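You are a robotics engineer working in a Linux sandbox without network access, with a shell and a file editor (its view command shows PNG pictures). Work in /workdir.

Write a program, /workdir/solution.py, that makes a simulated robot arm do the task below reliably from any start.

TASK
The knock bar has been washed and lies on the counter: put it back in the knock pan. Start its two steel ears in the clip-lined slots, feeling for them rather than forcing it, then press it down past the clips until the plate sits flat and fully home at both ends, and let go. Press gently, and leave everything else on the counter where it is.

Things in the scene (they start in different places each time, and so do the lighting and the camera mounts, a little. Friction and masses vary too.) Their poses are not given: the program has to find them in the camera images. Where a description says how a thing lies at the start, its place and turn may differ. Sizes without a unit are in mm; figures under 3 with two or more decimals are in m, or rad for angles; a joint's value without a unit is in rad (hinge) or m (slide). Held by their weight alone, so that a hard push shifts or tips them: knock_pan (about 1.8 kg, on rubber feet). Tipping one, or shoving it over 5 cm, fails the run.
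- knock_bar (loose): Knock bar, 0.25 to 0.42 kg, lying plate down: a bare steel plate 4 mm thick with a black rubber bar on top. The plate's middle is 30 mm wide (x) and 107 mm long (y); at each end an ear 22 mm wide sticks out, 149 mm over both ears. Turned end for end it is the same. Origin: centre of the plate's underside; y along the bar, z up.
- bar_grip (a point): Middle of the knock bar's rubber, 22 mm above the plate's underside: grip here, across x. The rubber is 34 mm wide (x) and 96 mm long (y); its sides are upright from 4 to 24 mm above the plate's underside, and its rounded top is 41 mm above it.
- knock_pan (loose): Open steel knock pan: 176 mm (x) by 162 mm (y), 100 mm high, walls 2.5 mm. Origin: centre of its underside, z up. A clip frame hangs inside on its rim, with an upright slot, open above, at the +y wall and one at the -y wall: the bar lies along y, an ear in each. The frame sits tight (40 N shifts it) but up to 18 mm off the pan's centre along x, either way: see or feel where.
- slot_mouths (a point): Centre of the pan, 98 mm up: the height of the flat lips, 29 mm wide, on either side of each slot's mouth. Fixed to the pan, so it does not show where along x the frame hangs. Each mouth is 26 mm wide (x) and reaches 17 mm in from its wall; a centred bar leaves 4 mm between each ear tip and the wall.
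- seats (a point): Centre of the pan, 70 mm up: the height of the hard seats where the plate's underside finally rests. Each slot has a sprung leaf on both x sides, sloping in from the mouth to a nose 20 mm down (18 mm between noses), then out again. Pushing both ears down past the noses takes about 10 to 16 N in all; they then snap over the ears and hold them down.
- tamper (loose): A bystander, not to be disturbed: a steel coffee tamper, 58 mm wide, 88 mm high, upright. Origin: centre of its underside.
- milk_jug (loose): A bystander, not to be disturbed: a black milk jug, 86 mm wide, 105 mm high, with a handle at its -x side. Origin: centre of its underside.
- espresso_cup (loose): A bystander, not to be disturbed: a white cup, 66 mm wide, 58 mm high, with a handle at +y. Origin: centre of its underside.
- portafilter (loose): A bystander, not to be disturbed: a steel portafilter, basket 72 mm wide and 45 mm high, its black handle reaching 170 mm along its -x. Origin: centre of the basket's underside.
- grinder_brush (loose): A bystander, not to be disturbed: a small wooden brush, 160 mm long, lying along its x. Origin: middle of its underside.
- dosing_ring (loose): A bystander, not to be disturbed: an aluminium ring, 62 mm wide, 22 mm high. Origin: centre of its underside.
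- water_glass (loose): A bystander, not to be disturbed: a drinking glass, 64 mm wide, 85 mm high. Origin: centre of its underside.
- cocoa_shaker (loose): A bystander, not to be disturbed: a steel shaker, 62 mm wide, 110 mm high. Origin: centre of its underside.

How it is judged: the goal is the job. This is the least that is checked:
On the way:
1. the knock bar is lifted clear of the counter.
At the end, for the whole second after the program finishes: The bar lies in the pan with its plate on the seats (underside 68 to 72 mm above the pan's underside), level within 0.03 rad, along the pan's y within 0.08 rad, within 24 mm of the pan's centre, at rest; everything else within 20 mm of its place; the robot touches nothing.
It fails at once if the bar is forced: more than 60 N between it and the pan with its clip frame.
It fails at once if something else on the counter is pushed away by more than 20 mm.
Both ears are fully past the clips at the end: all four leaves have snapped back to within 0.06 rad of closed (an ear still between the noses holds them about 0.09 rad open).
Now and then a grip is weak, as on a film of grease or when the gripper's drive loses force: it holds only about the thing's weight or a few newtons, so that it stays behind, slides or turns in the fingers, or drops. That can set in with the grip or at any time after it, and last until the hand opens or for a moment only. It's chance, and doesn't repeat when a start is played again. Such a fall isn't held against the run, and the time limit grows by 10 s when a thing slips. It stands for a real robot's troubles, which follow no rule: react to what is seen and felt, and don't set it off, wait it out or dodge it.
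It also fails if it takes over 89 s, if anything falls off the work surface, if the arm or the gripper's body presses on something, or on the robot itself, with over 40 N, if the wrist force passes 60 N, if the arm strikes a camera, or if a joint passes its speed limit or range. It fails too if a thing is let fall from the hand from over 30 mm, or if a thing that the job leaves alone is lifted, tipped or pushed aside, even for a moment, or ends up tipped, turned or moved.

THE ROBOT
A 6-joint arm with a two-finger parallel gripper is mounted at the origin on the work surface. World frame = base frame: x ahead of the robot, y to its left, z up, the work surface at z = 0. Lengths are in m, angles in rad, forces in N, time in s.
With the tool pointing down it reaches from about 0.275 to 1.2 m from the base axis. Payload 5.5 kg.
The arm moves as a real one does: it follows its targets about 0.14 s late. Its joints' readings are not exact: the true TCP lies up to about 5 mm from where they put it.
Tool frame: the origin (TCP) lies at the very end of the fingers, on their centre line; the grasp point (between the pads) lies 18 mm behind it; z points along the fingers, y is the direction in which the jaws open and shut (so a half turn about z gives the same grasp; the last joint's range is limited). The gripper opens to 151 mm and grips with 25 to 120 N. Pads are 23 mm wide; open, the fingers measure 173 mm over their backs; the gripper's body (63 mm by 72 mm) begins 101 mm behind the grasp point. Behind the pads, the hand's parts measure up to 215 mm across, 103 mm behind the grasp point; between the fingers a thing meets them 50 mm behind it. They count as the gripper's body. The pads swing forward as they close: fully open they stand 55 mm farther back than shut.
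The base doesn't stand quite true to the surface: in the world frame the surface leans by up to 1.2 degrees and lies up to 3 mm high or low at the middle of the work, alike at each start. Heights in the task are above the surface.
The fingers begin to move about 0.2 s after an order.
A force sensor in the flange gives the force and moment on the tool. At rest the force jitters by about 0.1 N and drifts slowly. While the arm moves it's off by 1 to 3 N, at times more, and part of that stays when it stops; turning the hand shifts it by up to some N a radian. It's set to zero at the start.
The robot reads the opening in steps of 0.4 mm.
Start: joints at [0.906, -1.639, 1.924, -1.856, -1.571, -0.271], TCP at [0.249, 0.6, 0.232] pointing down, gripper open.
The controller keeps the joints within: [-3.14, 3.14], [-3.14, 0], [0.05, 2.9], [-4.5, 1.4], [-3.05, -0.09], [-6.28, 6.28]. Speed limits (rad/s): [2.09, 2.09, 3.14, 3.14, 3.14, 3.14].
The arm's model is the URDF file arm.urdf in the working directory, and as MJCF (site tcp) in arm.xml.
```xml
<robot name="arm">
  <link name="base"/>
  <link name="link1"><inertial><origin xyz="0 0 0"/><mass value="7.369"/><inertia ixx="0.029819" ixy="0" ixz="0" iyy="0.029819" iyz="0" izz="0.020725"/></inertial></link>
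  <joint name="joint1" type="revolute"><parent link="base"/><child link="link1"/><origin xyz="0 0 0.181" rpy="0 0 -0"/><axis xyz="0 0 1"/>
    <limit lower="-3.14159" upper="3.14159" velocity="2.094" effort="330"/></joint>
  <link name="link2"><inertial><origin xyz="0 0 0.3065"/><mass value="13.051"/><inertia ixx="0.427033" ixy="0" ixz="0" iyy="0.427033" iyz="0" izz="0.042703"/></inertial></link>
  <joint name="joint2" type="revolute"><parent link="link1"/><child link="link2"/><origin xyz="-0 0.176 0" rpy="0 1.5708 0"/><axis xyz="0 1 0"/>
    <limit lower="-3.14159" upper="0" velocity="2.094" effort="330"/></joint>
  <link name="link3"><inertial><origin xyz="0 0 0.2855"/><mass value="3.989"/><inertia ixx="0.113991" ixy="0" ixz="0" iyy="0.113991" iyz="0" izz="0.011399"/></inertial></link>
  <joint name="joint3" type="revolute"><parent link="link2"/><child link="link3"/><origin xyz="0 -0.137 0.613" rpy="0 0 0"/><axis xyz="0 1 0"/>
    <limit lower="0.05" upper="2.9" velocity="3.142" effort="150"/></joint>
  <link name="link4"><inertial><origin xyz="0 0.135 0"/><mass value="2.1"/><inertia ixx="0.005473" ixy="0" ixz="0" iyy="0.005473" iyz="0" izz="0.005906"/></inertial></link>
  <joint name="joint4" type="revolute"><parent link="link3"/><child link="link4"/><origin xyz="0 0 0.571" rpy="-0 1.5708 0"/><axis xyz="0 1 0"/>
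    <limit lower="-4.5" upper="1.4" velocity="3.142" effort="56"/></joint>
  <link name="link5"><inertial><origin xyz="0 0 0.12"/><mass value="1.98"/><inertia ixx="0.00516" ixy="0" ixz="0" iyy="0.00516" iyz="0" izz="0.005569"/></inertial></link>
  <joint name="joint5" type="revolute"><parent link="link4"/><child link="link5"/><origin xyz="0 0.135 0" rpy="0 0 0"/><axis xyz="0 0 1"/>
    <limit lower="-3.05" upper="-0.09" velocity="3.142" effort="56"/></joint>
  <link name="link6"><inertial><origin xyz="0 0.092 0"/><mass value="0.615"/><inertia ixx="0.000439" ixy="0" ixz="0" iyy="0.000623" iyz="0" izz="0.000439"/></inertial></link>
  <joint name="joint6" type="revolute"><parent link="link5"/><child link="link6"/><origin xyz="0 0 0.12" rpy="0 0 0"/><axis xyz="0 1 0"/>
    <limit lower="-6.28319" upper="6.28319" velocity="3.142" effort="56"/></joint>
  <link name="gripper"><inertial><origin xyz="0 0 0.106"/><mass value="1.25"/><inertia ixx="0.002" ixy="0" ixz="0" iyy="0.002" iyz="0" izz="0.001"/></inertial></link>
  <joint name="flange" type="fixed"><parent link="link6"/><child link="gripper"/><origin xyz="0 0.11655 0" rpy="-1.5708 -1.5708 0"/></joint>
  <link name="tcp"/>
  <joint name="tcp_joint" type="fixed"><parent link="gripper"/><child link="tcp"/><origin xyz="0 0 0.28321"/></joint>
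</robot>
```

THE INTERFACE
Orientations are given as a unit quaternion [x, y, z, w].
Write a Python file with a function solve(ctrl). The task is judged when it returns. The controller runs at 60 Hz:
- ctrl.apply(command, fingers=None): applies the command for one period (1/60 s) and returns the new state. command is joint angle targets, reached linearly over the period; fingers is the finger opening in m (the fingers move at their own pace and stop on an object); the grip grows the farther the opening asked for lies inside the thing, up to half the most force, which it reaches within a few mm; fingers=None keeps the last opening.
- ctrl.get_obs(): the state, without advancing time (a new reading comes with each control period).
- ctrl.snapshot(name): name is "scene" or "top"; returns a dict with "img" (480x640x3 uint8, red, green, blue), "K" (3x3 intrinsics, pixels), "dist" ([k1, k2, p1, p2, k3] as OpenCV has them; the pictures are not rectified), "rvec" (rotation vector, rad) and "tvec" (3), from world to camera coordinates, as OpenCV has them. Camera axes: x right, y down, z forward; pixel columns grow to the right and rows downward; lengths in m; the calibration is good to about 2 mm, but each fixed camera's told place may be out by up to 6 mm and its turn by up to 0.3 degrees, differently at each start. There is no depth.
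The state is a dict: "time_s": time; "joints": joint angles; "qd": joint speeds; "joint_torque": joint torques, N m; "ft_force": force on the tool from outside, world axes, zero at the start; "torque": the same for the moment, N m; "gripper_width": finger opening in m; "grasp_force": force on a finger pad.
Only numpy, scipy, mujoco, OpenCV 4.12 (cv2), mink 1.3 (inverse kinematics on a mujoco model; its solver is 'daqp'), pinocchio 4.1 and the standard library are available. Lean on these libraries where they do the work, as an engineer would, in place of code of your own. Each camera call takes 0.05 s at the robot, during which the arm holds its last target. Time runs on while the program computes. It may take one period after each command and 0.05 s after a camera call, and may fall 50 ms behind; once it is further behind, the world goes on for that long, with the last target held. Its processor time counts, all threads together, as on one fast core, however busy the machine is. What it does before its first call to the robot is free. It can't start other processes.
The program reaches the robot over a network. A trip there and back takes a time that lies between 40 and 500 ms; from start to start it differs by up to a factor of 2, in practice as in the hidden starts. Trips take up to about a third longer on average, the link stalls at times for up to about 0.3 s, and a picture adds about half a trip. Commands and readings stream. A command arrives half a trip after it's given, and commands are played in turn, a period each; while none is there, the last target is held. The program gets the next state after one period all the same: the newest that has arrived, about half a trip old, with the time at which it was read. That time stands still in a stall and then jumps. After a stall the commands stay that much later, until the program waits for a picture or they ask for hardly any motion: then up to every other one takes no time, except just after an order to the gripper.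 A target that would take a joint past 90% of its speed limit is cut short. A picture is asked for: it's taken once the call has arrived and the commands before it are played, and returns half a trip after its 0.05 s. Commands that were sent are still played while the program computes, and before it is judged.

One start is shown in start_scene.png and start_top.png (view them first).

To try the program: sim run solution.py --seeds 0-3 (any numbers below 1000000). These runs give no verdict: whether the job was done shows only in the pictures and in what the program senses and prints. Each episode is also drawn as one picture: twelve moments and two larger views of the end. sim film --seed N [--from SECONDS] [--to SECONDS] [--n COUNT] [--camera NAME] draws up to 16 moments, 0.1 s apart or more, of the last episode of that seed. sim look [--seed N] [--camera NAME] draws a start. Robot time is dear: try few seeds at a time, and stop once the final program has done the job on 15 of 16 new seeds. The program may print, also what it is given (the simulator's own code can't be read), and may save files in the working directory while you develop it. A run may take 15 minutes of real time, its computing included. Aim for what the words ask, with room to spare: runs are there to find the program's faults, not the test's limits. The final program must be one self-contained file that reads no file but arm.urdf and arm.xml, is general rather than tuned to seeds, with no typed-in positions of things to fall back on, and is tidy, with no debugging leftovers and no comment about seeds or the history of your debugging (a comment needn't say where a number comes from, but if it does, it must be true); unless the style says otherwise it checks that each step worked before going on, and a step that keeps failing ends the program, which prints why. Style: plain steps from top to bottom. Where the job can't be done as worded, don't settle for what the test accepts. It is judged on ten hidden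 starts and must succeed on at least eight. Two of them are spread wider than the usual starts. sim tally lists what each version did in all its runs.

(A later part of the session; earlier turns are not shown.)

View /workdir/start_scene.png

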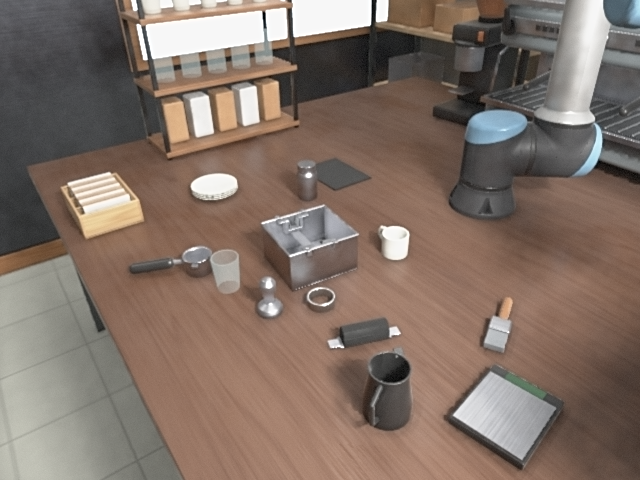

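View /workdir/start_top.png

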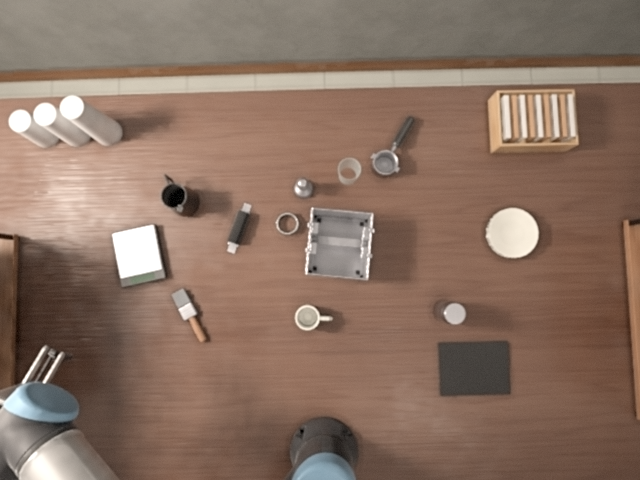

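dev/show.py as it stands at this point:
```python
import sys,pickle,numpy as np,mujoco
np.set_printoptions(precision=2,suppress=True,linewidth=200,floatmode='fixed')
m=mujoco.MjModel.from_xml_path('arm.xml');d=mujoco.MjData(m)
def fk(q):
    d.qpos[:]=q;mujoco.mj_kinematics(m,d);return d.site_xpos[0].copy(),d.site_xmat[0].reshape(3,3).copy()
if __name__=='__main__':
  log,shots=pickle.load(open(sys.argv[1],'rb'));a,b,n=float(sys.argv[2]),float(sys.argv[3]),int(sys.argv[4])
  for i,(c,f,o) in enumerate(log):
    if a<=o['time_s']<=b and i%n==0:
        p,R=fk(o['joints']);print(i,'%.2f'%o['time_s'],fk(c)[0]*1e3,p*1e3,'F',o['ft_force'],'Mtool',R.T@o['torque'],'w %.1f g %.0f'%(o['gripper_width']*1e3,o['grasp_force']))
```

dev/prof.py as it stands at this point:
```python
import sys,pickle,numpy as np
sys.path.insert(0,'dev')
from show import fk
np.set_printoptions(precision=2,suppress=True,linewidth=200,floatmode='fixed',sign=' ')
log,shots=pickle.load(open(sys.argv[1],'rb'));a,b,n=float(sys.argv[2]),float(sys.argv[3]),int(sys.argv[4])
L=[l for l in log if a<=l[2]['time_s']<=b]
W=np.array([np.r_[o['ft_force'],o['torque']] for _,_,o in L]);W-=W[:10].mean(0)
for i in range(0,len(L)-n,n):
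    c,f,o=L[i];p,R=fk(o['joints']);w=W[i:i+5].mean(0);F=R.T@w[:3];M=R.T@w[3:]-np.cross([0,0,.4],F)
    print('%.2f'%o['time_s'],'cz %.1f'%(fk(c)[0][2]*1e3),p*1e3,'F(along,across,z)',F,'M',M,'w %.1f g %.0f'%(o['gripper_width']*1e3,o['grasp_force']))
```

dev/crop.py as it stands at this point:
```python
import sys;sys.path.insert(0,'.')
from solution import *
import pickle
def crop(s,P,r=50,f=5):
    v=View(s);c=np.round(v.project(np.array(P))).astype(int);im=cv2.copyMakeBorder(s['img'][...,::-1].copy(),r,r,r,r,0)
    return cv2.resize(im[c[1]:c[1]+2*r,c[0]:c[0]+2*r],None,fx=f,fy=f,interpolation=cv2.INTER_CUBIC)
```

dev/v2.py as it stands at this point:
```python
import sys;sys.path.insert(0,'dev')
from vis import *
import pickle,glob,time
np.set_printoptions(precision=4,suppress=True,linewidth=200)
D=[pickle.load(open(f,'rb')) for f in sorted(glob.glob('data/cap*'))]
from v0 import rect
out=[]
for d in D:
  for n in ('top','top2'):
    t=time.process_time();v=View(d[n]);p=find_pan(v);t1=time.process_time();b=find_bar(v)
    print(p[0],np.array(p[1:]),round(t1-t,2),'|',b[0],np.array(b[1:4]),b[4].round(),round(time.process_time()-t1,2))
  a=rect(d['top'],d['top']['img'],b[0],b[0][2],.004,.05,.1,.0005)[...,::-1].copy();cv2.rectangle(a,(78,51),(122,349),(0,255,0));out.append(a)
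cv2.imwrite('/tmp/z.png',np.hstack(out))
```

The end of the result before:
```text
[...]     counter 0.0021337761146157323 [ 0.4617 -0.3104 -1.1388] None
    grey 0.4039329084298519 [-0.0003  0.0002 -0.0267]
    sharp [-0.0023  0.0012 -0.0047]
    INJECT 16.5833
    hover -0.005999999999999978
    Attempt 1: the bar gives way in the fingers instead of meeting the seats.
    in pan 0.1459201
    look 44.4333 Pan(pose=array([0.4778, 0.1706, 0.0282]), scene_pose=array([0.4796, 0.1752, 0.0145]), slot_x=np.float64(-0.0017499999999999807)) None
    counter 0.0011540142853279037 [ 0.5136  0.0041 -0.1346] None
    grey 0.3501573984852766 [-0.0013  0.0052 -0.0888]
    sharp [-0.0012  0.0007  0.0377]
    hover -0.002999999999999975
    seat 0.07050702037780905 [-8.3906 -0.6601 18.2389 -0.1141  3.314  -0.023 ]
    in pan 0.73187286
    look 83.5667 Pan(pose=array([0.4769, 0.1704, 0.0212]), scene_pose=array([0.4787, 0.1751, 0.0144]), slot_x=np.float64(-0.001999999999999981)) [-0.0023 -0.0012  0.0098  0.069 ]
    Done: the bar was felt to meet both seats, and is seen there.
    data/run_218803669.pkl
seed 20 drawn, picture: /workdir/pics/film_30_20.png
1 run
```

```bash
cd /workdir; python3 dev/show.py data/run_218458319.pkl 8 22 24;python3 dev/prof.py data/run_218458319.pkl 28.5 53 60; cat > dev/sights.py <<'E'
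import sys;sys.path.insert(0,'dev')
from crop import *
from show import fk
import glob,solution,io,contextlib
np.set_printoptions(precision=4,suppress=True,linewidth=200)
def cases():
  for f in sorted(glob.glob('data/run_*')):
    log,sh=pickle.load(open(f,'rb'))
    for n,i,s,o in sh:
        if n!='top' or i==0: continue
        p,R=fk(log[i-1][0])
        if R[2,2]<-.995 or o['gripper_width']>.04 or '215432438' in f: continue
        turn=R@HAND.T;pos=p-turn[:,2]*GRIP_Z;pos[2]=CARRY_Z
        if abs(np.arctan2(turn[1,1],turn[0,1])-np.pi/2)>1.5: turn=turn@rot('z',np.pi)
        yield f,s,pos,turn
if __name__=='__main__':
  ims=[]
  for f,s,pos,turn in cases():
    v=View(s)
    with contextlib.redirect_stdout(io.StringIO()) as b: r=find_held_bar(v,pos,turn)
    print(len(ims),f[9:-4],b.getvalue().replace('\n',' '),r)
    x,y=np.meshgrid(np.arange(-.035,.035,.0004),np.arange(-.095,.095,.0004))
    P=pitched(np.dstack([x,y,0*x+.002]),r[0])@turn.T+pos+r[1];a=cv2.remap(s['img'][...,::-1].copy(),v.project(P).astype(np.float32),None,cv2.INTER_CUBIC)
    cv2.rectangle(a,(60,51),(115,424),(0,255,0));cv2.putText(a,str(len(ims)),(2,15),0,.5,(0,255,255));ims.append(a)
  ims+=[0*ims[0]]*(-len(ims)%11)
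  cv2.imwrite('/tmp/z.png',np.vstack([np.hstack(ims[i:i+11]) for i in range(0,len(ims),11)][-4:]))
E
python3 dev/sights.py
```

View /tmp/z.png

```text
432 8.21 [ 466.90 -308.72    0.12] [ 466.89 -308.72    0.69] F [-4.28  2.79  0.22] Mtool [-0.14  0.13 -0.03] w 60.1 g 0
456 8.59 [ 466.90 -308.72   -0.44] [ 466.89 -308.72    0.19] F [-4.26  3.00  0.23] Mtool [-0.14  0.12 -0.04] w 60.1 g 0
480 8.98 [ 466.90 -308.72   -0.97] [ 466.90 -308.72   -0.36] F [-4.35  2.93  0.37] Mtool [-0.13  0.13 -0.04] w 60.1 g 0
504 9.38 [ 466.90 -308.72   -1.48] [ 466.90 -308.72   -0.86] F [-4.50  3.26  0.37] Mtool [-0.15  0.13 -0.04] w 60.1 g 0
528 9.76 [ 466.90 -308.72   -1.96] [ 466.90 -308.72   -1.34] F [-4.57  3.11  0.41] Mtool [-0.17  0.13 -0.04] w 60.1 g 0
552 10.21 [ 466.90 -308.72   -2.57] [ 466.90 -308.72   -1.95] F [-4.90  3.35  0.21] Mtool [-0.16  0.14 -0.05] w 60.1 g 0
576 10.62 [ 466.90 -308.72   -3.11] [ 466.90 -308.72   -2.50] F [-4.53  3.37  0.14] Mtool [-0.15  0.16 -0.05] w 60.1 g 0
600 10.99 [ 466.90 -308.72   -3.67] [ 466.90 -308.73   -3.01] F [-4.46  3.09  0.39] Mtool [-0.16  0.15 -0.04] w 60.1 g 0
624 11.40 [ 466.90 -308.72   -4.23] [ 466.90 -308.73   -3.59] F [-4.40  3.47  0.40] Mtool [-0.16  0.14 -0.05] w 60.1 g 0
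648 11.80 [ 466.90 -308.72    5.53] [ 466.96 -308.85   -3.95] F [-8.36  7.36 10.79] Mtool [-1.65  1.09  0.04] w 60.1 g 5
672 12.20 [ 466.90 -308.72    6.16] [ 466.86 -308.68    2.26] F [-4.28  3.89  0.55] Mtool [-0.14  0.12 -0.04] w 60.1 g 0
696 12.59 [ 466.90 -308.72    6.16] [ 466.91 -308.74    6.16] F [-4.34  3.18 -0.40] Mtool [-0.14  0.13 -0.05] w 60.1 g 0
720 12.99 [ 466.90 -308.72    6.16] [ 466.90 -308.72    6.16] F [-4.32  3.16 -0.68] Mtool [-0.13  0.12 -0.04] w 60.1 g 0
744 13.42 [ 466.90 -308.72    6.23] [ 467.38 -309.39    6.87] F [-6.29  4.53 11.81] Mtool [-0.85  0.65  0.05] w 31.4 g 59
768 13.74 [ 469.75 -318.25    8.16] [ 467.39 -309.39    6.87] F [-6.15  4.41 11.93] Mtool [-0.84  0.65  0.03] w 31.4 g 59
792 14.18 [ 474.36 -333.63    8.16] [ 468.10 -313.03    7.90] F [-4.47  3.65 -3.37] Mtool [-0.26  0.01 -0.03] w 31.4 g 60
816 14.60 [ 474.36 -333.63    8.16] [ 473.81 -332.05    7.97] F [-3.68  3.07 -2.94] Mtool [-0.07  0.01 -0.03] w 31.4 g 61
840 14.98 [ 474.36 -333.63    8.16] [ 474.20 -333.38    7.94] F [-4.35  3.67 -3.31] Mtool [-0.18  0.01 -0.03] w 31.4 g 61
864 15.42 [ 474.36 -333.63    8.16] [ 474.29 -333.54    8.06] F [-4.54  3.31  0.05] Mtool [-0.14  0.12 -0.03] w 43.1 g 0
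888 15.78 [ 460.03 -337.92    7.38] [ 474.36 -333.63    8.16] F [-4.44  3.21 -0.27] Mtool [-0.14  0.13 -0.03] w 48.0 g 0
912 16.20 [ 437.95 -344.53    6.16] [ 466.45 -336.04    7.75] F [-4.27  3.51 -0.25] Mtool [-0.13  0.03 -0.03] w 48.0 g 0
936 16.60 [ 437.95 -344.53    6.16] [ 440.86 -343.66    6.31] F [-4.37  3.19 -0.42] Mtool [-0.15  0.22 -0.03] w 48.0 g 0
960 17.02 [ 437.95 -344.53    6.16] [ 437.97 -344.53    6.17] F [-4.08  3.33  0.02] Mtool [-0.15  0.12 -0.02] w 48.0 g 0
984 17.42 [ 437.95 -344.53    6.16] [ 437.95 -344.54    6.16] F [-4.01  3.20 -0.08] Mtool [-0.13  0.12 -0.03] w 48.0 g 0
1008 17.82 [ 437.95 -344.53   10.08] [ 438.44 -345.26    6.90] F [-5.47  4.62 12.31] Mtool [-0.90  0.40 -0.04] w 31.8 g 58
1032 18.15 [ 437.95 -344.53   92.82] [ 438.36 -345.12    7.08] F [-3.79  1.77 -1.55] Mtool [ 0.31 -0.00 -0.03] w 31.8 g 59
1056 18.61 [ 438.12 -343.80  146.16] [ 437.85 -344.37   47.30] F [-4.17  2.67 -6.67] Mtool [-0.13  0.09 -0.04] w 31.8 g 59
1080 19.01 [ 449.77 -293.49  146.11] [ 438.13 -344.75  125.22] F [-4.58  3.92 -2.90] Mtool [-0.11  0.09 -0.04] w 31.8 g 59
1104 19.40 [ 473.63 -190.42  145.99] [ 440.74 -332.04  145.77] F [-4.12  2.77 -2.66] Mtool [ 0.11  0.22 -0.05] w 31.8 g 59
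1128 19.77 [501.07 -71.85 145.86] [ 455.96 -266.64  145.74] F [-2.91  2.57 -3.91] Mtool [ 0.40  0.35 -0.06] w 31.8 g 59
1152 20.19 [523.49  25.01 145.76] [ 483.48 -148.73  145.70] F [-2.16  3.58 -3.12] Mtool [ 0.99  0.50 -0.10] w 31.8 g 59
1176 20.61 [532.29  63.00 145.71] [511.01 -30.13 145.37] F [-2.06  3.17 -1.97] Mtool [ 1.54  0.43 -0.08] w 31.8 g 59
1200 21.01 [532.29  63.00 145.71] [528.51  47.53 145.17] F [-1.51  2.24 -2.89] Mtool [ 1.86  0.30 -0.05] w 31.8 g 59
1224 21.41 [532.29  63.00 145.71] [531.94  63.04 145.27] F [-0.85  1.24 -2.59] Mtool [ 2.00  0.04 -0.07] w 31.8 g 59
28.50 cz 107.8 [ 558.61  269.48  109.25] F(along,across,z) [ 0.03  0.10 -0.03] M [ 0.03 -0.01  0.00] w 31.4 g 60
29.49 cz 105.2 [ 559.20  269.69  106.63] F(along,across,z) [ 0.33 -0.52 -0.20] M [-0.04 -0.12 -0.05] w 31.4 g 60
30.49 cz 102.4 [ 559.76  269.91  103.85] F(along,across,z) [ 0.06 -0.80  0.17] M [-0.12 -0.03 -0.04] w 31.4 g 60
31.48 cz 99.6 [ 560.28  270.11  101.05] F(along,across,z) [-0.10 -1.61 -0.80] M [ 0.03 -0.02 -0.13] w 31.4 g 61
32.48 cz 96.5 [ 560.43  270.20   98.04] F(along,across,z) [-0.10 -3.73 -1.78] M [-0.07  0.02 -0.26] w 31.4 g 61
33.49 cz 93.2 [ 560.85  270.33   95.37] F(along,across,z) [  0.46  -6.66 -11.89] M [-0.12 -0.41 -0.27] w 31.4 g 62
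34.49 cz 90.3 [ 560.53  270.51   92.15] F(along,across,z) [-0.57 -5.54  2.67] M [-0.02 -0.55 -0.36] w 31.4 g 61
35.46 cz 87.9 [ 559.66  269.93   88.74] F(along,across,z) [ -5.59 -14.68 -13.71] M [-0.03  0.55  0.11] w 31.0 g 64
36.49 cz 86.1 [ 559.46  269.49   87.49] F(along,across,z) [ -5.85 -11.95 -14.70] M [-0.07  0.65  0.10] w 31.0 g 64
37.50 cz 84.6 [ 559.13  268.97   86.05] F(along,across,z) [ -5.39  -7.71 -12.96] M [ 0.06  0.82 -0.11] w 31.0 g 64
38.48 cz 83.4 [ 558.99  268.47   84.86] F(along,across,z) [ -4.53  -6.82 -14.17] M [-0.01  0.81 -0.12] w 31.0 g 65
39.50 cz 82.3 [ 559.09  268.13   83.95] F(along,across,z) [ -4.89  -6.49 -16.76] M [ 0.06  0.77 -0.33] w 31.0 g 65
40.49 cz 81.5 [ 559.17  267.86   83.23] F(along,across,z) [ -4.87  -5.48 -16.57] M [ 0.03  0.64 -0.32] w 31.0 g 65
41.51 cz 80.9 [ 559.21  267.57   82.53] F(along,across,z) [ -4.92  -4.96 -16.52] M [-0.00  0.69 -0.30] w 31.0 g 65
42.48 cz 80.3 [ 559.28  267.38   82.05] F(along,across,z) [ -4.85  -5.09 -16.98] M [-0.06  0.77 -0.30] w 31.0 g 65
43.51 cz 79.8 [ 559.35  267.17   81.52] F(along,across,z) [ -4.60  -4.55 -17.00] M [ 0.03  0.80 -0.29] w 31.0 g 65
44.48 cz 79.3 [ 559.41  266.98   80.99] F(along,across,z) [ -4.70  -4.48 -16.81] M [ 0.04  0.82 -0.29] w 31.0 g 65
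45.50 cz 78.7 [ 559.53  266.81   80.48] F(along,across,z) [ -4.56  -5.40 -18.37] M [-0.04  0.82 -0.35] w 31.0 g 65
46.51 cz 78.1 [ 559.60  266.64   79.91] F(along,across,z) [ -4.82  -5.29 -18.62] M [ 0.01  0.79 -0.35] w 31.0 g 66
47.50 cz 77.7 [ 559.56  266.42   79.26] F(along,across,z) [ -4.44  -3.57 -14.10] M [-0.01  0.74 -0.26] w 31.0 g 65
48.50 cz 77.1 [ 559.68  266.22   78.69] F(along,across,z) [ -4.33  -4.30 -14.26] M [-0.02  0.87 -0.30] w 31.0 g 65
49.50 cz 76.5 [ 559.77  266.04   78.08] F(along,across,z) [ -4.21  -4.54 -14.28] M [-0.04  0.76 -0.32] w 31.0 g 65
50.46 cz 76.0 [ 559.40  265.91   76.95] F(along,across,z) [-1.69 -2.71 -6.48] M [-0.12  0.69 -0.38] w 31.0 g 64
51.49 cz 75.0 [ 559.66  265.82   76.28] F(along,across,z) [ -2.78  -5.92 -12.37] M [-0.09  0.81 -0.38] w 31.0 g 65
0 215764138 grey 0.2677167917145886 [-0.0014  0.0053 -0.1012] sharp [-0.0005 -0.0000  0.0044]  (0.0, array([-0.0005, -0.0000,  0.0000]))
1 215772304 grey 0.3958171122442537 [-0.0034  0.0054  0.0192] sharp [-0.0048  0.0076 -0.0163]  (0.0, array([-0.0048,  0.0076, -0.0000]))
2 215780161 grey 0.34014997420571236 [ 0.0073  0.0010 -0.1148] sharp [ 0.0036 -0.0006 -0.0404]  (0.0, array([ 0.0036, -0.0006, -0.0000]))
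3 215807057 grey 0.2567224662910082 [-0.0035  0.0094 -0.0317] sharp [-0.0051  0.0038 -0.0091]  (0.0, array([-0.0051,  0.0038, -0.0000]))
4 216431713 grey 0.35881371270709456 [-0.0046  0.0018  0.0873] sharp [-0.0031  0.0003  0.0139]  (0.0, array([-0.0031,  0.0003,  0.0000]))
5 216432794 grey 0.2987054436779337 [ 0.0018 -0.0003 -0.1054] sharp [-0.0018 -0.0009 -0.0120]  (0.0, array([-0.0018, -0.0009, -0.0000]))
6 216436766 grey 0.46558825986133856 [ 0.0001 -0.0031  0.0424] sharp [-0.0011 -0.0021  0.0028]  (0.0, array([-0.0011, -0.0021,  0.0000]))
7 216444127 grey 0.2765799620537493 [-0.0009  0.0068 -0.1027] sharp [-0.0047  0.0023  0.0156]  (0.0, array([-0.0047,  0.0023,  0.0000]))
8 216575201 grey 0.32247512079670343 [-0.0045 -0.0030 -0.0440] sharp [-0.0098 -0.0039 -0.0222]  (0.0, array([-0.0098, -0.0039, -0.0000]))
9 216586015 grey 0.3286081146652637 [0.0032 0.0033 0.0002] sharp [-0.0012  0.0027 -0.0311]  (0.0, array([-0.0012,  0.0027, -0.0000]))
10 216630058 grey 0.4180303892778913 [ 0.0005  0.0016 -0.0575] sharp [-0.0010  0.0009 -0.0127]  (0.0, array([-0.0010,  0.0009, -0.0000]))
11 216648250 grey 0.4674224155913077 [ 0.0070  0.0124 -0.1349] sharp [ 0.0053  0.0110 -0.0585]  (0.0, array([ 0.0053,  0.0110, -0.0000]))
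12 216676621 grey 0.4652149742866157 [-0.0005 -0.0000 -0.0309] sharp [-0.0010  0.0005 -0.0011]  (0.0, array([-0.0010,  0.0005, -0.0000]))
13 216686084 grey 0.4605037842998567 [ 0.0048 -0.0010 -0.0268] sharp [ 0.0048 -0.0004 -0.0312]  (0.0, array([ 0.0048, -0.0004, -0.0000]))
14 216761574 grey 0.40858169751677115 [ 0.0011  0.0022 -0.0338] sharp [0.0001 0.0010 0.0187]  (0.0, array([0.0001, 0.0010, 0.0000]))
15 216785613 grey 0.44435558301720923 [ 0.0007  0.0034 -0.0029] sharp [-0.0004  0.0029  0.0530]  (0.0, array([-0.0004,  0.0029,  0.0000]))
16 217946617 grey 0.432523088479333 [-0.0000  0.0001  0.0002] sharp [-0.0012  0.0004  0.0379]  (0.0, array([-0.0012,  0.0004,  0.0000]))
17 218458319 grey 0.2919615410035881 [0.0002 0.0180 0.0147] sharp [-0.0016  0.0143  0.1616]  (np.float64(0.16157681907964436), array([-0.0016,  0.0143,  0.0000]))
18 218803669 grey 0.40393290842985263 [-0.0003  0.0002 -0.0267] sharp [-0.0023  0.0012 -0.0047]  (0.0, array([-0.0023,  0.0012, -0.0000]))
19 218803669 grey 0.3501573984852763 [-0.0013  0.0052 -0.0888] sharp [-0.0012  0.0007  0.0377]  (0.0, array([-0.0012,  0.0007,  0.0000]))
```

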